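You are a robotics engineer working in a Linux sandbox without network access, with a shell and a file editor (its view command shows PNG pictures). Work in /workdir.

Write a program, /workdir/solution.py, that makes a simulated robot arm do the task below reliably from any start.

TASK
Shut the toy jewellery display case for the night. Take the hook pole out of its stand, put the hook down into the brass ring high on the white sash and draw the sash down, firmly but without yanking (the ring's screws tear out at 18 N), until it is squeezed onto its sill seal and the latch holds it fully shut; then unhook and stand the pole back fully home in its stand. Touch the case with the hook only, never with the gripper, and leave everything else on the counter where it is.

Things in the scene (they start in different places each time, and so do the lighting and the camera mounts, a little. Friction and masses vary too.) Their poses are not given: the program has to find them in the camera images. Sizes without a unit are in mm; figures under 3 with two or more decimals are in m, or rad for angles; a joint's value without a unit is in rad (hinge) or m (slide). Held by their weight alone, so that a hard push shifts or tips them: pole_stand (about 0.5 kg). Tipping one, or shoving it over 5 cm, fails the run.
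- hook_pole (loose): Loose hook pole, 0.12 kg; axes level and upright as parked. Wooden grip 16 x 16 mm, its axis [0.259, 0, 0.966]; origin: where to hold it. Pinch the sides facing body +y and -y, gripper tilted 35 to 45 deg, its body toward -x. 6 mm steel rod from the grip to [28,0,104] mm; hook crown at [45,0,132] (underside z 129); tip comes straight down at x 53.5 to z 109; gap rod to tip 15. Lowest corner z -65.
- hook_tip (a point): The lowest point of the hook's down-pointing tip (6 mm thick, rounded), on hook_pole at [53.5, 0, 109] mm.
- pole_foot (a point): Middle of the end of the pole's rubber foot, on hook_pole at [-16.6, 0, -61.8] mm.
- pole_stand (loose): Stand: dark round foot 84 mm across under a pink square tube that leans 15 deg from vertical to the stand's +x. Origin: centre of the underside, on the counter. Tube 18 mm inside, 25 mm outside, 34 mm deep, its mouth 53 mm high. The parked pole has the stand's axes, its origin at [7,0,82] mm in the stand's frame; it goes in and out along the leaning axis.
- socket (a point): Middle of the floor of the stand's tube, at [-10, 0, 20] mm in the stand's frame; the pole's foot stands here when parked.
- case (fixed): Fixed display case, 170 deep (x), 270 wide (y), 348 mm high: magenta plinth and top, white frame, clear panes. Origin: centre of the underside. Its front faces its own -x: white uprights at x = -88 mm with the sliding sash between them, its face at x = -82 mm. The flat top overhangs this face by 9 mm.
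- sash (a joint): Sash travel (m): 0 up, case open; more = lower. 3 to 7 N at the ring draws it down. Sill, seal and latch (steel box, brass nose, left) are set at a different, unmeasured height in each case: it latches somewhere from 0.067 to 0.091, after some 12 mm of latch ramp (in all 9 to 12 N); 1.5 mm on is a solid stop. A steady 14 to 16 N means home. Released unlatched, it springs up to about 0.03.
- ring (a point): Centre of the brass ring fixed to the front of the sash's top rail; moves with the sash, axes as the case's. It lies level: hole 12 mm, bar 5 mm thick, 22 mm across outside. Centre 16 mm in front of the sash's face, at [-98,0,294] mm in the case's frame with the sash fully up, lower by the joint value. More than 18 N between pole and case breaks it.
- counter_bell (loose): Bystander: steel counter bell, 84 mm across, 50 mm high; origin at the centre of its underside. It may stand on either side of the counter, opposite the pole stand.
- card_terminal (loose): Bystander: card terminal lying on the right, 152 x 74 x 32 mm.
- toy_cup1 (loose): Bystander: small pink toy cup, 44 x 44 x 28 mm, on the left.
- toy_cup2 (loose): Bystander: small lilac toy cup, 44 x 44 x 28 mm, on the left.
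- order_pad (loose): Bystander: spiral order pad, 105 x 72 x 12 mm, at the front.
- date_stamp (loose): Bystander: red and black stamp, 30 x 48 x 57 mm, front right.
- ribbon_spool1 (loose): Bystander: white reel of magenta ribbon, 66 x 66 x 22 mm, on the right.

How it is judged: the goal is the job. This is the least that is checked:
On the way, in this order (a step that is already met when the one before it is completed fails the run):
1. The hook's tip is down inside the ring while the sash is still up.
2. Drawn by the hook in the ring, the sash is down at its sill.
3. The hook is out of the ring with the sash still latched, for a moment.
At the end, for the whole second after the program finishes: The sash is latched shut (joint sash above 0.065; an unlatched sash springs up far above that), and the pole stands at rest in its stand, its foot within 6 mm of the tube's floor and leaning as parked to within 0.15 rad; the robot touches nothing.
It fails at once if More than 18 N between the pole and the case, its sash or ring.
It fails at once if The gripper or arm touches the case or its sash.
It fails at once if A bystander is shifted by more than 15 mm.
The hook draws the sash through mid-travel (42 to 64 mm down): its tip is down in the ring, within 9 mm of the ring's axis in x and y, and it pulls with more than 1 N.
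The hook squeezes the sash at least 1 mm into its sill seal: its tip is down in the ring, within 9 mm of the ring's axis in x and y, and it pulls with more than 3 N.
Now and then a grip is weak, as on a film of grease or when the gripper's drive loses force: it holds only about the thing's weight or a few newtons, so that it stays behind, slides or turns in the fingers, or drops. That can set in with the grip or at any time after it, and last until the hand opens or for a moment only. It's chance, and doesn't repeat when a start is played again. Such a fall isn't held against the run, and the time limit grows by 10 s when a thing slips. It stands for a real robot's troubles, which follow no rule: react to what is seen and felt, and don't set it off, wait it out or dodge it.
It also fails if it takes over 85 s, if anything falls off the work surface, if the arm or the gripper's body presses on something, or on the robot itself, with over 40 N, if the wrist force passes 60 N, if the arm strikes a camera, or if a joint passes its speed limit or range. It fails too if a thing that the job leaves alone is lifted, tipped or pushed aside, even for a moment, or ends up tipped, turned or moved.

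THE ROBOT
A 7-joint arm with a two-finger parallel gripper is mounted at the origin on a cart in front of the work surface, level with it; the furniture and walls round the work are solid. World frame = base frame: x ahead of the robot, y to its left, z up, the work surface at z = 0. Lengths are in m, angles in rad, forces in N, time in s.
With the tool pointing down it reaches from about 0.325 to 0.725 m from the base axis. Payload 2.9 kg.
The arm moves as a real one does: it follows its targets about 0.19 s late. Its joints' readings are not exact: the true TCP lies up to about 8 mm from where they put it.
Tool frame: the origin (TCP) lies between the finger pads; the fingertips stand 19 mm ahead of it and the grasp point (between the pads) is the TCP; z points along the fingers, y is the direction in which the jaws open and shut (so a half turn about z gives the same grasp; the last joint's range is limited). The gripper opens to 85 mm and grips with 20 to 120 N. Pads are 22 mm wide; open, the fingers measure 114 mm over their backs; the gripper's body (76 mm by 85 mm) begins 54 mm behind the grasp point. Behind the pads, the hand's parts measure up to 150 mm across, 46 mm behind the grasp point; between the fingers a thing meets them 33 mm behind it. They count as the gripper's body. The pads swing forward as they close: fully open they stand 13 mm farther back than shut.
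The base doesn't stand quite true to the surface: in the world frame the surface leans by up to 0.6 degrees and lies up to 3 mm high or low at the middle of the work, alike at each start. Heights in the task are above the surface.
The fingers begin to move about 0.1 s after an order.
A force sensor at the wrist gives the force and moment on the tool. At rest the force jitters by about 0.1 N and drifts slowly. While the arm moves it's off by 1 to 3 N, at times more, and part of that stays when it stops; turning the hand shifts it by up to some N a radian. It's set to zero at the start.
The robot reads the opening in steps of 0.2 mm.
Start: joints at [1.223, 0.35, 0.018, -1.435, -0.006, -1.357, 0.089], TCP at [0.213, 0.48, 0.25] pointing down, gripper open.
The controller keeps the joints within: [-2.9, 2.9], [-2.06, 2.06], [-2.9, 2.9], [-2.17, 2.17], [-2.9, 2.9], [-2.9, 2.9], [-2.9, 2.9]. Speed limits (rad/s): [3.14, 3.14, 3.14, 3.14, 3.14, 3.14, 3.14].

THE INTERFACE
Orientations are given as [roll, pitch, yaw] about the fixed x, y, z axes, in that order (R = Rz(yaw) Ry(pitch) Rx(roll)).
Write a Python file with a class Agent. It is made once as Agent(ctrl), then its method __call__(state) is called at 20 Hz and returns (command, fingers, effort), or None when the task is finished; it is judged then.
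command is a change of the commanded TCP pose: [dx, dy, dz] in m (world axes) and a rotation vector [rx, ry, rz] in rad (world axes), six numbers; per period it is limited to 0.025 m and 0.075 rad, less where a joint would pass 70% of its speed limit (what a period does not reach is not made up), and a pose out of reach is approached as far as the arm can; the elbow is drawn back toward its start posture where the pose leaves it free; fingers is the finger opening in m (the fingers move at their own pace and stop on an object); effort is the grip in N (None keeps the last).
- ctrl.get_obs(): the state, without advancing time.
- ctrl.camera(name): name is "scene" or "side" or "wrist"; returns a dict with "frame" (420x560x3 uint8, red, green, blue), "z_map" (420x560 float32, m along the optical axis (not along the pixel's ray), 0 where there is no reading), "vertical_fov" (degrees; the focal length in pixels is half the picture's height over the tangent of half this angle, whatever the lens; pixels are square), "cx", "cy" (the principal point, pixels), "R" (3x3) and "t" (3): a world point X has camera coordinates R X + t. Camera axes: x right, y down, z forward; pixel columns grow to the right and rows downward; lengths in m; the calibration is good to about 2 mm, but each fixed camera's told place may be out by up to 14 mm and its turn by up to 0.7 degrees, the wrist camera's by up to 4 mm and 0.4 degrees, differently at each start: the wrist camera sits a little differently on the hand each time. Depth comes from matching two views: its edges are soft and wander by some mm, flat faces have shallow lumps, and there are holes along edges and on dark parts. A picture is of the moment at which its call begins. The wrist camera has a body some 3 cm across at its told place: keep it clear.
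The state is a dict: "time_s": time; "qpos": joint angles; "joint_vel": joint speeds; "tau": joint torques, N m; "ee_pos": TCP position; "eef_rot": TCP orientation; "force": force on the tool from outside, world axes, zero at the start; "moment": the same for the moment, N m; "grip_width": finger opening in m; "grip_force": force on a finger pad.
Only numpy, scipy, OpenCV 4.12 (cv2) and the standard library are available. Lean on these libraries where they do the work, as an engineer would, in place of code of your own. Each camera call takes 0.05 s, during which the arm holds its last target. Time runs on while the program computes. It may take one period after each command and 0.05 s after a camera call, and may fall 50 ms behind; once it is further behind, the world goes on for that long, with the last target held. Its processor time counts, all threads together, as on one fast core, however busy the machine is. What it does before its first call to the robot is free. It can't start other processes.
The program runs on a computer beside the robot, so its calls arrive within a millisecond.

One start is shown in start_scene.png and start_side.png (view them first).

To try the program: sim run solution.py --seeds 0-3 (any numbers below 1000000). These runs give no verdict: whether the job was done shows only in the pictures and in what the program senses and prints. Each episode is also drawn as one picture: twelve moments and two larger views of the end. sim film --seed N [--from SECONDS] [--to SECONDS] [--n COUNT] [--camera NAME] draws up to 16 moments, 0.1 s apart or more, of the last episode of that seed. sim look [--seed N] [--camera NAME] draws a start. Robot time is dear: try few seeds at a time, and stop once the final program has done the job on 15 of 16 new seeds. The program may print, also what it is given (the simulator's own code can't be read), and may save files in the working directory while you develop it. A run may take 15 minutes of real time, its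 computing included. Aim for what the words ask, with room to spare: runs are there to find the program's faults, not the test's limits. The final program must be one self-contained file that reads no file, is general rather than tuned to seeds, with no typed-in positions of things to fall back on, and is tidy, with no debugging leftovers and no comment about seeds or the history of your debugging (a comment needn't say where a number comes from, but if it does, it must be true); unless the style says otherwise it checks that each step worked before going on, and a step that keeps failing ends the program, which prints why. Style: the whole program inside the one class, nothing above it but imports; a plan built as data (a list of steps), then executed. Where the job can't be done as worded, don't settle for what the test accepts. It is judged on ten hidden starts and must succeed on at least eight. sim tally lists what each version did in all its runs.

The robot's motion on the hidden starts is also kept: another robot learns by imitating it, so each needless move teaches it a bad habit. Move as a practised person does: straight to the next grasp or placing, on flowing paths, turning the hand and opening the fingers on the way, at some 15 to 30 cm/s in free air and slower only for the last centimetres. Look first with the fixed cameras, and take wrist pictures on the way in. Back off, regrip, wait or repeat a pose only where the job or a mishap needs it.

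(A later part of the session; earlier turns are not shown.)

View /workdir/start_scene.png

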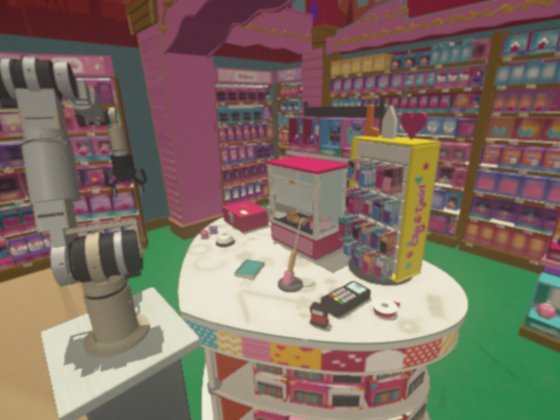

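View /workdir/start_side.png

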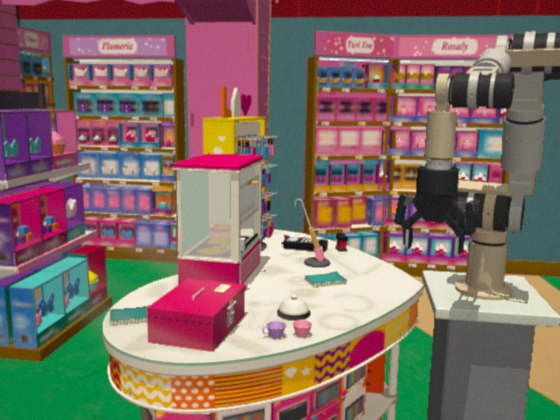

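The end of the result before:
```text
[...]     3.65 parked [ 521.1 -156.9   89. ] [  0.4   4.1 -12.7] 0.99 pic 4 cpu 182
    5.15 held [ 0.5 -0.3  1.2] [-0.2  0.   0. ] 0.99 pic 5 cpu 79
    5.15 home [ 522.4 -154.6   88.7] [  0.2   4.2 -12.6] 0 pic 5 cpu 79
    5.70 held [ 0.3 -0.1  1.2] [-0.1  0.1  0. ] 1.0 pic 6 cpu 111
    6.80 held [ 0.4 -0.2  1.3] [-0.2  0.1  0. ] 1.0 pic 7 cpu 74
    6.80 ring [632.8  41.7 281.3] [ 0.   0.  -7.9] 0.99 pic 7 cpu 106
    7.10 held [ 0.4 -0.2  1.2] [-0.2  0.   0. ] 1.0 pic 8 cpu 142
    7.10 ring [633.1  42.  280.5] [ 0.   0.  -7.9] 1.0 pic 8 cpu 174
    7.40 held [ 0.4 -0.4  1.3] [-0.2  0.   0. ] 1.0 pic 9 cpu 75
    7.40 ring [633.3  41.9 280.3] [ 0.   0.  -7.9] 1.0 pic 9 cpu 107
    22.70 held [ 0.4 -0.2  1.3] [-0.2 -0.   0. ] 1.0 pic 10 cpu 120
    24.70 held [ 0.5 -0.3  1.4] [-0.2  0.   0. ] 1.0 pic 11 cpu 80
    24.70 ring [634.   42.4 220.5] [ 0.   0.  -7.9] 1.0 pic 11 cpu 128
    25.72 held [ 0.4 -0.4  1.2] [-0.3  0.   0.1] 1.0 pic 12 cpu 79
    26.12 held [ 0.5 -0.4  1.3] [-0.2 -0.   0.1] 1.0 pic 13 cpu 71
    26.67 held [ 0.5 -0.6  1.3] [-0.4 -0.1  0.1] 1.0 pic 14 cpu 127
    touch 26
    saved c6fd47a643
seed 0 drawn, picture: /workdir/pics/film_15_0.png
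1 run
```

```bash
cd /workdir; cat > show.py <<'E'
from util import *
import sys,os
from scipy.spatial.transform import Rotation as Ro
np.set_printoptions(linewidth=220,suppress=True)
def run(key=None):
    f=sorted(glob.glob('/workdir/data/run_%s*'%(key or '')),key=os.path.getmtime)[-1]
    return pickle.load(open(f,'rb'))
def table(log,t0,t1,k=1):
    for s,sent,lag,f,z,h in [l for l in log if t0<=l[0]['time_s']<=t1][::k]:
        print('%.2f'%s['time_s'],(s['ee_pos']*1000).round(1),'e',((s['ee_pos']-lag[:3,3])*1000).round(1),'F',(s['force']-(z if z is not None else 0)).round(1),'M',s['moment'].round(2),'g %.1f %.0f'%(s['grip_width']*1000,s['grip_force']),s['qpos'].round(2)[[0,2,3,4,5]])
def sheet(pics,idx,name='a.png',cols=4,depth=False):
    ims=[]
    for i in idx:
        c=pics[i][1]; im=np.clip(c['frame']*1.4,0,255).astype(np.uint8); cv2.putText(im,str(i),(5,25),0,.8,(255,255,0),2); ims.append(im)
        if depth:
            z=c['z_map']; zz=cv2.applyColorMap(np.clip((z-.02)/.3*255,0,255).astype(np.uint8),cv2.COLORMAP_TURBO); zz[z==0]=0; ims.append(zz)
    while len(ims)%cols: ims.append(ims[0]*0)
    save(name,np.vstack([np.hstack(ims[r:r+cols]) for r in range(0,len(ims),cols)]))
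if __name__=='__main__':
    log,pics,notes=run(sys.argv[4] if len(sys.argv)>4 else None); table(log,float(sys.argv[1]),float(sys.argv[2]),int(sys.argv[3]))
E
python3 show.py 3 11 2; python3 show.py 11 24 4;python3 show.py 25 30 2; python3 -c "
from show import *
log,pics,notes=run(); sheet(pics,range(3,15))"
```

View /workdir/a.png

View /workdir/pics/film_15_0.png

```text
3.00 [ 481.7 -109.5  215.9] e [-2.4 -0.6  1.8] F [-0.1 -2.2  0.9] M [-0.03  0.28 -0.02] g 85.1 0 [ 0.26 -0.46 -1.91  0.21 -0.65]
3.10 [ 477.2 -133.5  212.1] e [-3.4 -2.7  3.2] F [ 1.1 -0.3  1. ] M [-0.05  0.28 -0.04] g 85.1 0 [ 0.19 -0.46 -1.92  0.26 -0.63]
3.20 [ 474.2 -152.2  205.7] e [-5.1 -1.3  7.8] F [-0.1 -2.1  0.6] M [-0.07  0.3  -0.05] g 85.1 0 [ 0.14 -0.46 -1.93  0.31 -0.61]
3.35 [ 476.4 -162.4  192.3] e [-4.8 -5.4  3.9] F [ 0.3 -2.   1.2] M [-0.03  0.29 -0.03] g 85.1 0 [ 0.09 -0.44 -1.95  0.38 -0.56]
3.45 [ 481.  -163.4  181. ] e [-4.  -4.   2.7] F [ 0.  -0.8  1.2] M [ 0.    0.32 -0.02] g 85.1 0 [ 0.08 -0.43 -1.96  0.4  -0.51]
3.55 [ 487.3 -162.   169.8] e [-2.9 -2.7  1.9] F [ 0.8 -1.7 -0.3] M [-0.01  0.32 -0.02] g 85.1 0 [ 0.09 -0.43 -1.97  0.4  -0.47]
3.70 [ 497.9 -156.3  153.1] e [-0.7  1.1 -0. ] F [ 0.5 -0.9  0.2] M [ 0.05  0.32 -0.02] g 85.1 0 [ 0.15 -0.45 -1.97  0.38 -0.41]
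3.80 [ 503.6 -153.7  142.7] e [-0.4  2.3 -0.4] F [ 0.7 -1.3  0.6] M [ 0.04  0.32 -0.03] g 79.5 0 [ 0.19 -0.47 -1.97  0.37 -0.38]
3.90 [ 509.8 -150.2  133. ] e [ 1.2  5.1 -0.3] F [ 0.3 -1.4 -0.4] M [ 0.05  0.34 -0.03] g 65.8 0 [ 0.2  -0.47 -1.97  0.37 -0.35]
4.00 [ 514.8 -149.4  123.7] e [ 2.5  5.8 -0.3] F [-0.1 -0.4  0.4] M [ 0.06  0.3  -0.02] g 51.1 0 [ 0.19 -0.44 -1.97  0.38 -0.32]
4.10 [ 517.7 -149.7  114.2] e [ 2.2  5.8 -1. ] F [ 0.9 -1.1  0.4] M [ 0.06  0.3  -0.02] g 44.9 0 [ 0.15 -0.4  -1.98  0.4  -0.3 ]
4.20 [ 519.9 -151.3  105.7] e [ 1.9  4.8 -1.4] F [ 1.  -1.1  0.7] M [ 0.06  0.31 -0.02] g 44.9 0 [ 0.1  -0.36 -1.98  0.43 -0.28]
4.30 [ 521.3 -153.5   99. ] e [ 1.4  3.  -2. ] F [ 1.  -0.9  0.1] M [ 0.06  0.31 -0.03] g 44.9 0 [ 0.06 -0.32 -1.99  0.44 -0.26]
4.40 [ 521.4 -157.5   94.9] e [ 0.3 -0.7 -2.2] F [ 0.2 -0.6  0.1] M [ 0.06  0.32 -0.02] g 44.9 0 [ 0.03 -0.3  -1.99  0.45 -0.25]
4.50 [ 521.9 -157.4   92.5] e [ 0.1 -0.4 -2.4] F [ 1.  -0.7  0.3] M [ 0.06  0.3  -0.01] g 44.9 0 [ 0.02 -0.28 -2.    0.46 -0.24]
4.60 [ 522.5 -155.9   91.5] e [ 0.4  1.2 -2.4] F [ 0.8 -0.8  0.5] M [ 0.03  0.3  -0.02] g 44.9 0 [ 0.01 -0.28 -2.    0.46 -0.24]
4.70 [ 522.8 -154.8   91.1] e [ 0.5  2.3 -2.2] F [ 0.5 -0.8  0.5] M [ 0.06  0.31 -0.02] g 31.7 0 [ 0.01 -0.28 -2.    0.46 -0.24]
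4.80 [ 522.8 -154.8   91.1] e [ 0.5  2.4 -2. ] F [ 0.2 -2.5  1.2] M [-0.19  0.28 -0.15] g 16.8 1 [ 0.01 -0.27 -2.    0.46 -0.24]
4.90 [ 523.  -154.7   91.3] e [ 0.7  2.5 -1.7] F [-0.  -1.1  3.2] M [ 0.01  0.2  -0.03] g 14.3 100 [ 0.01 -0.27 -2.    0.46 -0.24]
5.00 [ 523.1 -154.6   91.3] e [ 0.7  2.6 -1.6] F [-0.6 -2.1  3.6] M [-0.02  0.18 -0.04] g 14.3 101 [ 0.01 -0.27 -2.    0.46 -0.24]
5.10 [ 523.2 -154.5   91.3] e [ 0.8  2.7 -1.6] F [-0.6 -1.9  3.4] M [-0.05  0.21 -0.06] g 14.3 100 [ 0.01 -0.27 -2.    0.46 -0.24]
5.25 [ 523.2 -154.5   91.3] e [ 0.5  2.8 -2.8] F [ 0.2 -2.   3.1] M [0.11 0.12 0.05] g 14.3 101 [ 0.01 -0.27 -2.    0.45 -0.24]
5.35 [ 521.7 -153.9   91.3] e [-2.2  3.7 -6.2] F [ 2.1 -0.1 -0.2] M [-0.01  0.07 -0.02] g 14.3 101 [ 0.02 -0.28 -2.    0.45 -0.25]
5.45 [ 521.5 -154.7   95.9] e [-4.5  3.3 -7.5] F [-0.8 -0.6 -1. ] M [ 0.11  0.66 -0.02] g 14.3 101 [ 0.03 -0.29 -1.99  0.44 -0.27]
5.55 [ 525.8 -156.8  106.6] e [-2.8  1.8 -4.4] F [-0.7  0.1 -0.1] M [ 0.09  0.68 -0.03] g 14.3 101 [ 0.04 -0.31 -1.97  0.42 -0.29]
5.65 [ 530.6 -158.3  118.1] e [-2.1  1.3 -5.2] F [-0.9 -0.4 -0.3] M [ 0.1   0.7  -0.05] g 14.3 101 [ 0.06 -0.33 -1.95  0.4  -0.31]
5.80 [ 536.4 -159.7  133.7] e [ 1.4 -0.1 -0.4] F [ 0.8 -1.  -1.8] M [ 0.08  0.51 -0.03] g 14.3 101 [ 0.08 -0.35 -1.92  0.37 -0.35]
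5.90 [ 538.2 -159.   148.3] e [ 2.  -1.3 -0.6] F [ 0.8 -2.5 -0.6] M [ 0.04  0.45 -0.04] g 14.3 101 [ 0.1  -0.37 -1.91  0.34 -0.38]
6.00 [ 538.4 -154.7  166.8] e [ 2.2 -2.6  0.4] F [ 1.6 -0.8 -0.6] M [ 0.04  0.46 -0.05] g 14.3 101 [ 0.13 -0.39 -1.89  0.31 -0.41]
6.10 [ 537.5 -145.1  186.6] e [ 1.9 -3.3  2.3] F [ 1.  -0.9 -0.3] M [ 0.03  0.45 -0.05] g 14.3 101 [ 0.18 -0.42 -1.89  0.26 -0.44]
6.20 [ 536.4 -130.   204.8] e [ 1.7 -2.9  4. ] F [ 0.3 -1.6 -0.5] M [ 0.03  0.48 -0.05] g 14.3 101 [ 0.25 -0.45 -1.89  0.19 -0.46]
6.30 [ 537.5 -111.   221.9] e [ 3.6 -2.1  7.2] F [-0.2 -2.1 -0.1] M [ 0.03  0.44 -0.04] g 14.3 101 [ 0.32 -0.47 -1.89  0.12 -0.48]
6.40 [537.2 -89.1 233.9] e [ 3.8 -0.9  7.9] F [ 0.3 -1.1 -1.1] M [ 0.05  0.46 -0.03] g 14.3 101 [ 0.41 -0.49 -1.89  0.04 -0.49]
6.50 [536.3 -65.8 241.8] e [ 3.2 -0.   6.8] F [-0.7 -1.4 -1. ] M [ 0.04  0.49 -0.04] g 14.3 101 [ 0.49 -0.51 -1.9  -0.04 -0.5 ]
6.60 [535.5 -41.7 247.4] e [2.6 0.6 5.5] F [ 0.2 -1.6 -0.9] M [ 0.04  0.48 -0.03] g 14.3 101 [ 0.57 -0.52 -1.91 -0.11 -0.5 ]
6.70 [534.9 -17.3 251.5] e [2.  1.  4.2] F [ 2.1 -1.  -0.1] M [ 0.05  0.49 -0.02] g 14.3 101 [ 0.64 -0.53 -1.92 -0.19 -0.51]
6.85 [534.4  19.7 255.4] e [1.  5.3 3.1] F [ 1.6 -0.9  0. ] M [ 0.06  0.51 -0.01] g 14.3 101 [ 0.73 -0.53 -1.93 -0.28 -0.53]
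6.95 [534.9  38.3 257.9] e [-0.1  6.8  5.2] F [-0.1 -1.3  0.6] M [-0.    0.48 -0.04] g 14.3 101 [ 0.78 -0.53 -1.93 -0.32 -0.53]
7.05 [536.   49.  254.9] e [-3.7  3.3  6.6] F [-0.1 -0.4 -0.2] M [0.09 0.55 0.01] g 14.3 101 [ 0.79 -0.52 -1.93 -0.34 -0.53]
7.20 [542.   55.  244.9] e [-2.   5.2  2. ] F [ 0.3  0.1 -0.3] M [0.09 0.49 0.02] g 14.3 101 [ 0.78 -0.51 -1.93 -0.35 -0.51]
7.30 [546.8  53.7 235.7] e [-1.7  2.2 -0.7] F [ 0.6 -1.1 -1.1] M [ 0.04  0.49 -0.03] g 14.3 101 [ 0.76 -0.5  -1.93 -0.34 -0.48]
7.45 [552.7  51.  222.8] e [-1.5 -1.3 -3.9] F [ 0.5 -0.5 -1.4] M [ 0.04  0.52 -0.03] g 14.3 101 [ 0.74 -0.49 -1.93 -0.33 -0.45]
7.55 [556.5  49.1 216.1] e [-1.3 -3.2 -4.1] F [ 1.1 -0.4 -1. ] M [ 0.07  0.51 -0.02] g 14.3 101 [ 0.72 -0.48 -1.93 -0.32 -0.43]
7.65 [560.   47.4 209.6] e [-1.1 -4.7 -4.4] F [ 0.4 -0.9 -1. ] M [ 0.06  0.5  -0.01] g 14.3 101 [ 0.7  -0.48 -1.93 -0.31 -0.42]
7.75 [563.3  45.8 204.2] e [-0.8 -6.  -4. ] F [ 0.7 -1.5 -0.6] M [-0.    0.47 -0.08] g 14.3 101 [ 0.69 -0.47 -1.93 -0.3  -0.4 ]
7.85 [566.2  47.5 199.2] e [-0.9 -3.9 -3.5] F [ 1.  -0.6 -0.5] M [ 0.06  0.5  -0.02] g 14.3 101 [ 0.68 -0.46 -1.93 -0.3  -0.39]
7.95 [568.9  48.9 194.1] e [-1.2 -2.2 -3.2] F [ 0.4 -0.6 -0.6] M [ 0.06  0.5  -0.02] g 14.3 101 [ 0.68 -0.46 -1.93 -0.29 -0.37]
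8.05 [571.4  49.7 188.8] e [-1.9 -1.  -3.5] F [ 0.7 -0.3 -1.1] M [ 0.06  0.49 -0.02] g 14.3 101 [ 0.67 -0.45 -1.93 -0.29 -0.36]
8.15 [573.3  49.7 183.6] e [-2.8 -0.6 -4.6] F [ 0.3 -0.9 -0.9] M [ 0.06  0.5  -0.02] g 14.3 101 [ 0.66 -0.45 -1.93 -0.28 -0.35]
8.25 [576.1  49.8 181.1] e [-2.1 -0.2 -4.2] F [ 0.5 -1.3 -0.8] M [ 0.05  0.5  -0.03] g 14.3 101 [ 0.65 -0.44 -1.93 -0.28 -0.34]
8.35 [578.8  50.3 181.2] e [-0.8  0.5 -2.5] F [-0.5 -0.4  0.4] M [ 0.05  0.49 -0.02] g 14.3 101 [ 0.65 -0.44 -1.93 -0.28 -0.34]
8.45 [580.2  50.5 181.6] e [-0.1  0.8 -0.9] F [-0.5  0.1  0.3] M [ 0.05  0.5  -0.03] g 14.3 101 [ 0.65 -0.44 -1.92 -0.28 -0.34]
8.55 [581.   51.  181.5] e [0.3 1.3 0.2] F [-0.2  0.2 -0. ] M [ 0.05  0.49 -0.02] g 14.3 101 [ 0.65 -0.44 -1.92 -0.28 -0.33]
8.65 [581.6  51.4 180.7] e [0.7 1.8 0.8] F [-0.3 -0.4 -0.2] M [ 0.05  0.51 -0.03] g 14.3 101 [ 0.65 -0.44 -1.92 -0.27 -0.33]
8.75 [582.4  52.  179.6] e [1.5 2.4 1.4] F [-0.   0.5 -0.1] M [ 0.07  0.52 -0.  ] g 14.3 101 [ 0.65 -0.44 -1.92 -0.27 -0.33]
8.85 [583.3  51.4 178.8] e [2.3 1.7 2.4] F [-0.5  0.3 -0.3] M [ 0.04  0.51 -0.02] g 14.3 101 [ 0.65 -0.44 -1.92 -0.27 -0.32]
8.95 [583.8  50.4 177.5] e [2.8 0.8 3.1] F [-0.7 -0.2  0.2] M [ 0.04  0.47 -0.03] g 14.3 101 [ 0.65 -0.45 -1.92 -0.27 -0.31]
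9.05 [582.6  49.8 174.3] e [1.6 0.1 1.9] F [-0.8 -0.4 -0.1] M [ 0.04  0.53 -0.02] g 14.3 101 [ 0.65 -0.45 -1.93 -0.27 -0.31]
9.15 [581.6  49.5 171.4] e [ 0.6 -0.1  0.9] F [-0.1  0.1  0. ] M [ 0.05  0.5  -0.02] g 14.3 101 [ 0.65 -0.45 -1.93 -0.27 -0.3 ]
9.25 [581.   49.4 168.7] e [-0.  -0.2  0.2] F [-0.3  0.1  0.2] M [ 0.05  0.5  -0.03] g 14.3 101 [ 0.65 -0.45 -1.94 -0.27 -0.3 ]
9.35 [580.5  49.4 166.3] e [-0.4 -0.2 -0.2] F [ 0.2  0.2 -0.1] M [ 0.05  0.48 -0.02] g 14.3 101 [ 0.66 -0.46 -1.94 -0.26 -0.29]
9.45 [580.3  49.4 164.1] e [-0.6 -0.2 -0.4] F [-0.3  0.2  0. ] M [ 0.05  0.51 -0.03] g 14.3 101 [ 0.66 -0.46 -1.94 -0.26 -0.29]
9.55 [580.3  49.4 162. ] e [-0.7 -0.2 -0.5] F [-0.1  0.  -0.3] M [ 0.05  0.51 -0.04] g 14.3 101 [ 0.66 -0.46 -1.94 -0.26 -0.28]
9.65 [580.3  49.4 159.9] e [-0.7 -0.2 -0.5] F [-0.1 -0.4  0.1] M [ 0.03  0.5  -0.03] g 14.3 101 [ 0.66 -0.46 -1.94 -0.25 -0.27]
9.75 [581.   49.5 158.7] e [ 0.  -0.1  0.2] F [ 1.1 -0.3  2.4] M [-0.04  0.12 -0.05] g 14.3 101 [ 0.66 -0.47 -1.94 -0.25 -0.27]
9.85 [581.8  49.6 157.7] e [ 0.8 -0.1  1.2] F [ 2.3 -0.4  4.5] M [-0.03 -0.17 -0.02] g 14.3 101 [ 0.66 -0.47 -1.95 -0.25 -0.26]
9.95 [581.3  49.4 155.2] e [ 0.4 -0.2  0.7] F [ 2.  -0.2  4.2] M [-0.05 -0.14 -0.04] g 14.3 101 [ 0.66 -0.47 -1.95 -0.25 -0.26]
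10.05 [581.   49.4 152.7] e [-0.  -0.2  0.2] F [1.8 0.  3.9] M [-0.03 -0.16 -0.  ] g 14.3 101 [ 0.66 -0.47 -1.95 -0.24 -0.25]
10.15 [580.7  49.4 150.4] e [-0.3 -0.2 -0.1] F [2.4 0.2 4.1] M [-0.03 -0.19 -0.02] g 14.3 101 [ 0.67 -0.47 -1.95 -0.24 -0.25]
10.25 [580.6  49.4 148.3] e [-0.4 -0.2 -0.2] F [ 1.9 -0.3  4.3] M [-0.05 -0.2  -0.02] g 14.3 101 [ 0.67 -0.48 -1.95 -0.23 -0.24]
10.35 [580.5  49.4 146.1] e [-0.5 -0.2 -0.3] F [ 2.2 -0.7  4.2] M [-0.05 -0.2  -0.03] g 14.3 101 [ 0.67 -0.48 -1.95 -0.23 -0.24]
10.45 [580.4  49.4 144.1] e [-0.6 -0.3 -0.4] F [2.3 0.2 4.3] M [-0.05 -0.22 -0.02] g 14.3 101 [ 0.67 -0.48 -1.96 -0.22 -0.23]
10.55 [580.4  49.4 142.1] e [-0.6 -0.3 -0.5] F [2.5 0.  4.7] M [-0.05 -0.22 -0.02] g 14.3 101 [ 0.67 -0.48 -1.96 -0.22 -0.22]
10.65 [580.4  49.3 140.1] e [-0.6 -0.3 -0.6] F [ 2.8 -0.3  4.9] M [-0.04 -0.23 -0.02] g 14.3 101 [ 0.67 -0.48 -1.96 -0.21 -0.22]
10.75 [580.3  49.3 138.5] e [-0.7 -0.3 -0.7] F [ 2.3 -0.3  4.9] M [-0.04 -0.25 -0.01] g 14.3 101 [ 0.67 -0.49 -1.96 -0.21 -0.22]
10.85 [580.3  49.4 137.3] e [-0.7 -0.3 -0.8] F [ 2.4 -0.2  4.8] M [-0.06 -0.25 -0.02] g 14.3 101 [ 0.68 -0.49 -1.96 -0.2  -0.21]
10.95 [580.3  49.4 136.5] e [-0.7 -0.3 -0.7] F [ 2.7 -0.2  4.6] M [-0.05 -0.26 -0.02] g 14.3 101 [ 0.68 -0.49 -1.96 -0.2  -0.21]
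11.00 [580.2  49.3 136.2] e [-0.7 -0.3 -0.7] F [ 2.7 -0.1  4.4] M [-0.05 -0.26 -0.  ] g 14.3 101 [ 0.68 -0.49 -1.96 -0.2  -0.21]
11.20 [580.1  49.3 134.8] e [-0.9 -0.3 -0.8] F [ 2.6 -0.1  4.3] M [-0.05 -0.27  0.01] g 14.3 101 [ 0.68 -0.49 -1.96 -0.19 -0.21]
11.40 [580.   49.2 133.6] e [-1.  -0.4 -0.9] F [ 2.9 -0.1  4.6] M [-0.07 -0.27  0.  ] g 14.3 101 [ 0.68 -0.5  -1.96 -0.18 -0.2 ]
11.60 [580.1  49.3 132.5] e [-0.9 -0.3 -0.9] F [ 2.8 -0.   4.6] M [-0.04 -0.28  0.02] g 14.3 101 [ 0.68 -0.5  -1.96 -0.17 -0.2 ]
11.80 [579.7  49.2 131.1] e [-1.2 -0.4 -1.1] F [4.  0.  4.8] M [-0.06 -0.33  0.04] g 14.3 101 [ 0.69 -0.5  -1.96 -0.16 -0.2 ]
12.00 [579.5  49.1 129.7] e [-1.5 -0.5 -1.3] F [ 4.8 -0.   4.6] M [-0.06 -0.35  0.07] g 14.3 101 [ 0.69 -0.51 -1.96 -0.15 -0.2 ]
12.20 [579.8  49.1 128.9] e [-1.2 -0.5 -1. ] F [4.  0.1 5. ] M [-0.08 -0.32  0.06] g 14.3 101 [ 0.69 -0.51 -1.96 -0.14 -0.19]
12.40 [580.   49.2 128. ] e [-1.  -0.4 -0.8] F [2.9 0.4 4.9] M [-0.07 -0.3   0.05] g 14.3 101 [ 0.69 -0.51 -1.96 -0.14 -0.19]
12.60 [580.1  49.2 127. ] e [-0.9 -0.4 -0.7] F [3.3 0.4 5.1] M [-0.05 -0.32  0.04] g 14.3 101 [ 0.69 -0.51 -1.96 -0.13 -0.19]
12.80 [580.2  49.3 126. ] e [-0.8 -0.4 -0.7] F [3.  0.4 5. ] M [-0.04 -0.33  0.04] g 14.3 101 [ 0.69 -0.51 -1.96 -0.12 -0.19]
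13.00 [580.2  49.3 124.9] e [-0.8 -0.3 -0.6] F [ 3.3 -0.2  5.2] M [-0.07 -0.35  0.02] g 14.3 101 [ 0.7  -0.52 -1.95 -0.11 -0.19]
13.20 [580.2  49.3 123.9] e [-0.7 -0.3 -0.6] F [3.1 0.1 5.5] M [-0.08 -0.34  0.02] g 14.3 101 [ 0.7  -0.52 -1.95 -0.11 -0.18]
13.40 [580.3  49.3 122.8] e [-0.7 -0.3 -0.6] F [ 2.7 -0.1  5.1] M [-0.05 -0.33  0.03] g 14.3 101 [ 0.7  -0.52 -1.95 -0.1  -0.18]
13.60 [580.3  49.3 121.8] e [-0.7 -0.3 -0.6] F [ 2.7 -0.1  5.1] M [-0.07 -0.35  0.01] g 14.3 101 [ 0.7  -0.52 -1.95 -0.09 -0.18]
13.80 [580.3  49.3 120.7] e [-0.7 -0.3 -0.6] F [ 3.  -0.3  5.4] M [-0.08 -0.36  0.02] g 14.3 101 [ 0.7  -0.52 -1.95 -0.08 -0.18]
14.00 [580.3  49.3 119.7] e [-0.7 -0.3 -0.6] F [3.  0.3 5.7] M [-0.07 -0.37  0.03] g 14.3 101 [ 0.7  -0.52 -1.95 -0.08 -0.17]
14.20 [580.3  49.3 118.6] e [-0.7 -0.3 -0.6] F [3.1 0.2 5.4] M [-0.07 -0.36  0.03] g 14.3 101 [ 0.7  -0.52 -1.95 -0.07 -0.17]
14.40 [580.3  49.3 117.6] e [-0.7 -0.3 -0.6] F [ 3.2 -0.2  5.3] M [-0.06 -0.37  0.03] g 14.3 101 [ 0.7  -0.52 -1.95 -0.06 -0.17]
14.60 [580.3  49.3 116.6] e [-0.7 -0.3 -0.6] F [ 3.1 -0.1  5.4] M [-0.06 -0.38  0.03] g 14.3 101 [ 0.7  -0.53 -1.95 -0.06 -0.17]
14.80 [580.3  49.3 115.5] e [-0.7 -0.3 -0.6] F [ 3.2 -0.2  5.4] M [-0.06 -0.39  0.03] g 14.3 101 [ 0.7  -0.53 -1.95 -0.05 -0.17]
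15.00 [580.3  49.3 114.5] e [-0.7 -0.3 -0.6] F [ 3.2 -0.2  5.3] M [-0.07 -0.4   0.02] g 14.3 101 [ 0.7  -0.53 -1.95 -0.05 -0.16]
15.20 [580.3  49.3 113.5] e [-0.7 -0.3 -0.6] F [ 3.2 -0.2  5.7] M [-0.09 -0.41  0.01] g 14.3 101 [ 0.7  -0.53 -1.95 -0.04 -0.16]
15.40 [580.3  49.3 112.5] e [-0.7 -0.3 -0.6] F [ 3.3 -0.2  5.7] M [-0.09 -0.4   0.02] g 14.3 101 [ 0.7  -0.53 -1.95 -0.04 -0.16]
15.60 [580.3  49.3 111.5] e [-0.6 -0.3 -0.5] F [ 3.4 -0.4  5.8] M [-0.09 -0.45  0.03] g 14.3 101 [ 0.7  -0.53 -1.95 -0.03 -0.16]
15.80 [580.8  49.3 111.1] e [-0.2 -0.3  0. ] F [3.6 0.3 7.8] M [-0.12 -0.76  0.05] g 14.3 101 [ 0.7  -0.53 -1.95 -0.02 -0.15]
16.00 [580.9  49.3 110.3] e [-0.1 -0.3  0.2] F [3.5 0.4 8.3] M [-0.12 -0.79  0.06] g 14.3 101 [ 0.7  -0.53 -1.95 -0.02 -0.15]
16.20 [581.1  49.3 109.7] e [ 0.1 -0.3  0.4] F [ 3.3 -0.1  8. ] M [-0.12 -0.82  0.03] g 14.3 101 [ 0.7  -0.53 -1.95 -0.01 -0.15]
16.40 [581.3  49.3 109.2] e [ 0.3 -0.3  0.6] F [ 2.7 -0.2  8.7] M [-0.13 -0.86  0.03] g 14.3 101 [ 0.7  -0.53 -1.95 -0.01 -0.15]
16.60 [581.4  49.3 108.6] e [ 0.4 -0.3  0.7] F [3.2 0.1 8.9] M [-0.13 -0.89  0.03] g 14.3 101 [ 0.7  -0.53 -1.95 -0.01 -0.15]
16.80 [581.4  49.3 108. ] e [ 0.4 -0.3  0.8] F [3.2 0.2 9. ] M [-0.15 -0.92  0.03] g 14.3 101 [ 0.7  -0.53 -1.95 -0.   -0.15]
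17.00 [581.5  49.4 107.5] e [ 0.6 -0.3  0.9] F [3.3 0.  9.2] M [-0.17 -0.94  0.02] g 14.3 101 [ 0.71 -0.53 -1.95  0.   -0.14]
17.20 [581.6  49.4 107. ] e [ 0.6 -0.3  0.9] F [3.4 0.  9.5] M [-0.16 -0.97  0.03] g 14.3 101 [ 0.71 -0.53 -1.95  0.01 -0.14]
17.40 [581.7  49.3 106.5] e [ 0.7 -0.3  1.1] F [ 3.3 -0.2  9.6] M [-0.17 -0.99  0.02] g 14.3 101 [ 0.71 -0.53 -1.95  0.01 -0.14]
17.60 [581.8  49.3 106.1] e [ 0.8 -0.3  1.1] F [ 3.2 -0.3  9.1] M [-0.18 -1.    0.03] g 14.3 101 [ 0.71 -0.53 -1.95  0.01 -0.14]
17.80 [581.9  49.3 105.6] e [ 0.9 -0.3  1.2] F [ 3.  -0.   9.6] M [-0.17 -1.03  0.03] g 14.3 101 [ 0.71 -0.53 -1.95  0.02 -0.14]
18.00 [582.   49.3 105.1] e [ 1.  -0.3  1.3] F [3.1 0.  9.9] M [-0.16 -1.08  0.03] g 14.3 101 [ 0.71 -0.53 -1.95  0.02 -0.14]
18.20 [582.   49.3 104.7] e [ 1.  -0.3  1.4] F [ 3.2 -0.3  9.9] M [-0.16 -1.1   0.03] g 14.3 102 [ 0.71 -0.53 -1.95  0.03 -0.14]
18.40 [582.1  49.3 104.2] e [ 1.1 -0.3  1.4] F [ 3.5 -0.2 10.4] M [-0.19 -1.12  0.01] g 14.3 102 [ 0.71 -0.53 -1.95  0.03 -0.14]
18.60 [581.8  49.3 103.5] e [ 0.9 -0.3  1.2] F [3.2 0.  9.1] M [-0.16 -0.9   0.03] g 14.3 101 [ 0.71 -0.53 -1.95  0.03 -0.14]
18.80 [581.4  49.3 102.4] e [ 0.4 -0.3  0.6] F [3.4 0.4 6.7] M [-0.1  -0.58  0.05] g 14.3 101 [ 0.71 -0.53 -1.95  0.04 -0.14]
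19.00 [581.4  49.3 101.8] e [ 0.4 -0.3  0.6] F [ 3.5 -0.5  6.6] M [-0.11 -0.57  0.02] g 14.3 101 [ 0.71 -0.53 -1.95  0.04 -0.14]
19.20 [581.4  49.4 101. ] e [ 0.4 -0.2  0.6] F [ 3.4 -0.1  6.5] M [-0.1  -0.51  0.  ] g 14.3 101 [ 0.71 -0.53 -1.95  0.04 -0.13]
19.40 [580.5  49.2  99.4] e [-0.5 -0.5 -0.1] F [ 2.2 -0.5  4.6] M [-0.07 -0.31  0.03] g 14.3 101 [ 0.71 -0.53 -1.95  0.04 -0.14]
19.60 [581.3  49.4  99.2] e [ 0.3 -0.2  0.7] F [2.8 0.2 5.1] M [-0.05 -0.34  0.01] g 14.3 101 [ 0.71 -0.53 -1.95  0.05 -0.13]
19.80 [582.1  49.8  98.8] e [1.1 0.2 1.3] F [2.9 0.1 7.9] M [-0.1  -0.72 -0.01] g 14.3 101 [ 0.7  -0.53 -1.95  0.05 -0.13]
20.00 [582.6  49.7  98.4] e [1.6 0.1 1.9] F [ 3.3 -0.   9.3] M [-0.13 -0.94 -0.01] g 14.3 101 [ 0.7  -0.53 -1.95  0.05 -0.12]
20.20 [582.8  49.7  97.8] e [1.9 0.1 2.1] F [ 3.3 -0.2  9.8] M [-0.15 -1.   -0.01] g 14.3 102 [ 0.7  -0.53 -1.95  0.06 -0.12]
20.40 [583.   49.7  97.4] e [2.  0.1 2.3] F [ 3.2 -0.3 10.1] M [-0.14 -1.06 -0.01] g 14.3 101 [ 0.7  -0.53 -1.95  0.06 -0.12]
20.60 [583.1  49.7  97. ] e [2.1 0.1 2.4] F [ 3.7 -0.3 10.3] M [-0.17 -1.11  0.  ] g 14.3 102 [ 0.7  -0.53 -1.95  0.06 -0.12]
20.80 [583.2  49.7  96.6] e [2.2 0.  2.5] F [ 3.6 -0.  11. ] M [-0.19 -1.18 -0.01] g 14.3 102 [ 0.7  -0.53 -1.95  0.06 -0.12]
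21.00 [583.4  49.6  96.4] e [ 2.4 -0.   2.8] F [ 3.9 -0.3 11.6] M [-0.19 -1.28 -0.01] g 14.3 102 [ 0.7  -0.53 -1.95  0.07 -0.11]
21.20 [583.6  49.5  96.3] e [ 2.6 -0.1  3. ] F [ 3.5 -0.2 12.1] M [-0.19 -1.34 -0.01] g 14.3 102 [ 0.7  -0.53 -1.95  0.06 -0.11]
21.40 [583.8  49.5  96.2] e [ 2.8 -0.1  3.2] F [ 3.7  0.1 13. ] M [-0.22 -1.45 -0.01] g 14.3 102 [ 0.7  -0.53 -1.95  0.06 -0.11]
21.60 [583.9  49.6  96.1] e [ 2.9 -0.   3.4] F [ 4.1  0.  13.7] M [-0.23 -1.58 -0.02] g 14.3 102 [ 0.7  -0.53 -1.95  0.07 -0.11]
21.80 [584.   49.6  96.1] e [3.  0.  3.4] F [ 4.2  0.1 14.3] M [-0.26 -1.67 -0.01] g 14.3 102 [ 0.7  -0.53 -1.95  0.07 -0.11]
22.00 [584.   49.7  96. ] e [3.  0.  3.4] F [ 4.1 -0.  15.1] M [-0.26 -1.77 -0.01] g 14.3 102 [ 0.7  -0.53 -1.95  0.07 -0.11]
22.20 [584.   49.7  96. ] e [3.  0.1 3.4] F [ 4.4 -0.3 15.3] M [-0.27 -1.85 -0.01] g 14.3 102 [ 0.7  -0.53 -1.95  0.07 -0.11]
22.40 [584.   49.7  96. ] e [3.  0.1 3.4] F [ 4.6  0.1 15.9] M [-0.28 -1.93 -0.01] g 14.3 102 [ 0.7  -0.53 -1.95  0.07 -0.11]
22.60 [584.   49.7  96. ] e [3.  0.1 3.4] F [ 4.7 -0.1 16.4] M [-0.28 -1.99 -0.  ] g 14.3 102 [ 0.7  -0.53 -1.95  0.07 -0.11]
22.85 [584.   49.8  96. ] e [3.  0.1 2.5] F [ 5.1 -0.2 16.4] M [-0.29 -2.05 -0.01] g 14.3 102 [ 0.7  -0.53 -1.95  0.07 -0.11]
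23.05 [583.3  48.8  96.2] e [ 2.3 -0.8 -0.9] F [ 4.9 -0.6 14.3] M [-0.24 -1.64 -0.01] g 14.3 102 [ 0.7  -0.54 -1.95  0.07 -0.12]
23.25 [580.2  48.5  97.8] e [-0.8 -1.1 -4.6] F [ 5.4 -0.5  6.7] M [-0.09 -0.61  0.  ] g 14.3 101 [ 0.71 -0.54 -1.95  0.07 -0.14]
23.45 [577.8  49.2 101. ] e [-3.2 -0.4 -7.3] F [6.2 0.5 2.1] M [0.01 0.03 0.12] g 14.3 100 [ 0.72 -0.55 -1.95  0.08 -0.15]
23.65 [575.7  49.2 104.7] e [-5.3 -0.4 -9.5] F [ 5.4  0.1 -1.5] M [0.09 0.5  0.16] g 14.3 100 [ 0.72 -0.55 -1.94  0.08 -0.17]
23.85 [575.4  49.3 110.3] e [ -5.2  -0.4 -10. ] F [ 7.2  0.5 -2.1] M [0.1  0.53 0.15] g 14.3 99 [ 0.73 -0.56 -1.94  0.07 -0.19]
25.02 [543.4  34.7 168.3] e [0.9 3.6 3.7] F [-0.5 -0.1 -0.4] M [ 0.09  0.52 -0.01] g 14.3 101 [ 0.87 -0.7  -1.98 -0.   -0.28]
25.12 [544.1  13.9 167.8] e [1.2 0.6 3. ] F [-0.3  0.2 -0.6] M [ 0.07  0.48 -0.01] g 14.3 101 [ 0.79 -0.66 -1.98  0.01 -0.29]
25.22 [543.8  -8.3 166.5] e [ 0.3 -1.7  1.4] F [ 0.6 -0.6  0.9] M [ 0.06  0.47 -0.02] g 14.3 101 [ 0.69 -0.61 -1.98  0.02 -0.3 ]
25.32 [542.  -30.9 163.9] e [-2.3 -3.3 -1.4] F [-1.1 -0.4 -0.2] M [ 0.07  0.53 -0.03] g 14.3 101 [ 0.59 -0.56 -1.98  0.05 -0.31]
25.42 [541.8 -53.1 163.1] e [-3.2 -4.  -2.5] F [-0.4  1.  -0.3] M [ 0.06  0.47 -0.02] g 14.3 101 [ 0.49 -0.51 -1.97  0.07 -0.32]
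25.52 [542.5 -75.1 163.3] e [-3.2 -4.2 -2.5] F [ 0.2 -0.8 -1. ] M [ 0.07  0.46 -0.02] g 14.3 101 [ 0.4  -0.46 -1.96  0.1  -0.34]
25.62 [543.4 -96.7 163.7] e [-3.  -4.  -2.3] F [ 0.1 -0.3 -0.2] M [ 0.07  0.47 -0.02] g 14.3 101 [ 0.3  -0.42 -1.94  0.13 -0.36]
25.77 [ 544.5 -129.4  165.2] e [-2.8 -7.  -0.8] F [0.2 0.6 1.2] M [ 0.07  0.42 -0.02] g 14.3 101 [ 0.17 -0.36 -1.92  0.18 -0.39]
25.87 [ 544.8 -146.1  166.6] e [-2.5 -7.9  2.2] F [ 0.5 -0.  -0.1] M [ 0.08  0.41 -0.02] g 14.3 101 [ 0.1  -0.33 -1.9   0.2  -0.4 ]
25.97 [ 544.3 -157.1  164.9] e [-2.1 -8.8  4.2] F [-0.1 -1.   0.9] M [-0.01  0.39 -0.06] g 14.3 101 [ 0.06 -0.31 -1.9   0.22 -0.4 ]
26.07 [ 545.3 -160.   161.2] e [ 1.4 -4.8  8.4] F [ 0.  -0.7  1.1] M [ 0.04  0.39 -0.04] g 14.3 101 [ 0.03 -0.29 -1.9   0.24 -0.4 ]
26.22 [ 545.3 -157.4  151.5] e [ 2.9 -0.5  3.5] F [-0.6  0.2 -0.8] M [ 0.07  0.46 -0.02] g 14.3 101 [ 0.02 -0.27 -1.91  0.25 -0.37]
26.32 [ 544.1 -155.8  145.7] e [3.1 1.9 1.8] F [-0.3 -0.2 -0.5] M [ 0.08  0.45 -0.02] g 14.3 101 [ 0.01 -0.26 -1.92  0.25 -0.36]
26.42 [ 542.9 -154.8  141.7] e [2.7 3.1 0.3] F [-0.2 -0.3 -0.3] M [ 0.07  0.47 -0.03] g 14.3 101 [ 0.01 -0.26 -1.93  0.25 -0.35]
26.52 [ 542.2 -154.4  139.8] e [ 2.5  3.6 -0.2] F [-0.4  0.2 -0.2] M [ 0.06  0.46 -0.03] g 14.3 101 [ 0.01 -0.25 -1.93  0.25 -0.35]
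26.62 [ 541.7 -154.4  138.9] e [ 2.3  3.7 -0.1] F [-0.2 -0.1 -0. ] M [ 0.05  0.46 -0.03] g 14.3 101 [ 0.01 -0.25 -1.93  0.25 -0.34]
26.82 [ 541.  -155.2  138.1] e [ 1.7  2.9 -0.4] F [-0.  -0.3  0. ] M [ 0.07  0.44 -0.04] g 14.3 101 [ 0.01 -0.25 -1.94  0.25 -0.34]
26.92 [ 540.6 -155.6  137.8] e [ 1.5  2.4 -0.2] F [ 0.  -0.2 -0.1] M [ 0.05  0.45 -0.03] g 14.3 101 [ 0.   -0.25 -1.94  0.25 -0.34]
27.02 [ 540.  -155.9  137. ] e [1.3 1.9 0. ] F [ 0.2 -0.3  0.2] M [ 0.07  0.44 -0.02] g 14.3 101 [ 0.   -0.24 -1.94  0.25 -0.34]
27.12 [ 539.3 -156.2  135.9] e [1.1 1.5 0.3] F [ 0.5  0.1 -0.3] M [ 0.07  0.44 -0.01] g 14.3 101 [-0.   -0.24 -1.94  0.24 -0.34]
27.22 [ 538.6 -156.5  134.6] e [0.9 1.1 0.6] F [0.2 0.1 0.1] M [ 0.08  0.43 -0.02] g 14.3 101 [-0.01 -0.24 -1.95  0.24 -0.33]
27.32 [ 537.7 -156.6  132.6] e [0.6 0.8 0.4] F [ 0.5  0.2 -0.4] M [ 0.06  0.44 -0.02] g 14.3 101 [-0.01 -0.24 -1.95  0.24 -0.33]
27.42 [ 536.9 -156.8  130.6] e [0.4 0.5 0.2] F [0.3 0.1 0.2] M [ 0.07  0.44 -0.02] g 14.3 101 [-0.01 -0.23 -1.96  0.24 -0.32]
27.52 [ 536.2 -156.9  128.6] e [0.3 0.2 0. ] F [0.4 0.4 0.4] M [ 0.07  0.43 -0.02] g 14.3 101 [-0.01 -0.23 -1.96  0.24 -0.32]
27.62 [ 535.4 -157.   126.7] e [ 0.2  0.  -0. ] F [0.1 0.3 0.3] M [ 0.08  0.45 -0.01] g 14.3 101 [-0.02 -0.23 -1.96  0.24 -0.31]
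27.72 [ 534.7 -156.9  124.7] e [ 0.1 -0.  -0. ] F [ 0.   0.2 -0.2] M [ 0.08  0.44 -0.02] g 14.3 101 [-0.02 -0.22 -1.97  0.25 -0.31]
27.82 [ 534.4 -156.8  123.1] e [ 0.4 -0.1  0.2] F [-0.4  0.1  2.8] M [ 0.06  0.34 -0.02] g 14.3 101 [-0.02 -0.22 -1.97  0.25 -0.3 ]
27.92 [ 534.6 -157.1  122.6] e [ 1.3 -0.5  1.5] F [-2.3  0.5  9.9] M [ 0.07  0.22 -0.01] g 14.3 102 [-0.03 -0.22 -1.97  0.25 -0.29]
28.02 [ 534.8 -157.4  122.2] e [ 2.  -1.   2.8] F [-4.6  1.5 16.4] M [0.12 0.18 0.01] g 14.3 102 [-0.03 -0.21 -1.98  0.25 -0.29]
28.12 [ 535.  -157.5  121.9] e [ 2.6 -1.2  3.7] F [-6.2  2.2 21.6] M [0.21 0.13 0.05] g 14.3 103 [-0.03 -0.21 -1.98  0.25 -0.28]
28.22 [ 535.1 -157.5  121.7] e [ 3.  -1.2  4.2] F [-7.   2.6 24.5] M [0.2  0.08 0.06] g 14.3 103 [-0.03 -0.21 -1.98  0.25 -0.28]
28.32 [ 533.6 -156.9  118.9] e [ 1.6 -0.7  1.9] F [ 1.3 -0.8  1. ] M [-0.03  0.23 -0.07] g 20.3 0 [-0.03 -0.21 -1.98  0.25 -0.28]
28.42 [ 531.6 -155.9  115.8] e [-0.3  0.3 -1.1] F [ 0.1 -0.   1.9] M [ 0.03  0.29 -0.03] g 35.2 0 [-0.04 -0.21 -1.99  0.25 -0.28]
28.52 [ 531.2 -155.8  115. ] e [-0.7  0.5 -1.8] F [ 0.2 -0.3  1.4] M [ 0.04  0.29 -0.03] g 50.1 0 [-0.04 -0.2  -1.99  0.25 -0.28]
28.62 [ 530.9 -155.6  114.7] e [-1.   0.6 -2. ] F [0.4 0.1 1.2] M [ 0.05  0.31 -0.03] g 59.8 0 [-0.04 -0.2  -1.99  0.25 -0.28]
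28.72 [ 530.6 -155.5  114.5] e [-1.2  0.7 -2.4] F [0.7 0.3 1.4] M [ 0.04  0.3  -0.02] g 60.0 0 [-0.04 -0.2  -1.99  0.25 -0.28]
28.82 [ 529.9 -155.1  114.1] e [-1.1  1.1 -4.6] F [ 0.3 -0.1  1.1] M [ 0.03  0.29 -0.01] g 60.0 0 [-0.04 -0.2  -1.99  0.25 -0.29]
28.92 [ 528.2 -154.4  116.4] e [-0.6  1.9 -7.3] F [0.8 0.2 0.7] M [ 0.06  0.28 -0.01] g 60.0 0 [-0.03 -0.21 -1.99  0.25 -0.3 ]
29.02 [ 524.7 -155.4  126.3] e [-0.5  0.8 -5.9] F [0.8 0.3 1.5] M [ 0.04  0.31 -0.03] g 60.0 0 [-0.02 -0.22 -1.99  0.24 -0.32]
29.12 [ 519.9 -155.8  139.8] e [-0.6  0.4 -3.4] F [1.  0.1 1.7] M [ 0.05  0.29 -0.02] g 60.0 0 [-0.01 -0.24 -1.99  0.22 -0.34]
29.22 [ 514.1 -155.7  153.8] e [-1.2  0.5 -1.6] F [ 0.4 -0.8  1.3] M [ 0.03  0.32 -0.01] g 60.0 0 [ 0.01 -0.26 -1.99  0.2  -0.37]
29.32 [ 507.9 -155.5  166.5] e [-2.5  0.7 -0.4] F [-0.4 -0.3  2.3] M [ 0.04  0.29 -0.01] g 60.0 0 [ 0.03 -0.28 -1.99  0.18 -0.4 ]
29.42 [ 503.2 -155.7  176.5] e [-3.4  0.6  0.9] F [-0.3 -0.3  2.2] M [ 0.04  0.31 -0.03] g 60.0 0 [ 0.04 -0.29 -1.99  0.16 -0.43]
29.52 [ 502.  -156.   183.4] e [-3.3  0.2  4.8] F [-0.5  0.7  1.7] M [ 0.03  0.3  -0.03] g 60.0 0 [ 0.04 -0.29 -1.98  0.15 -0.44]
```

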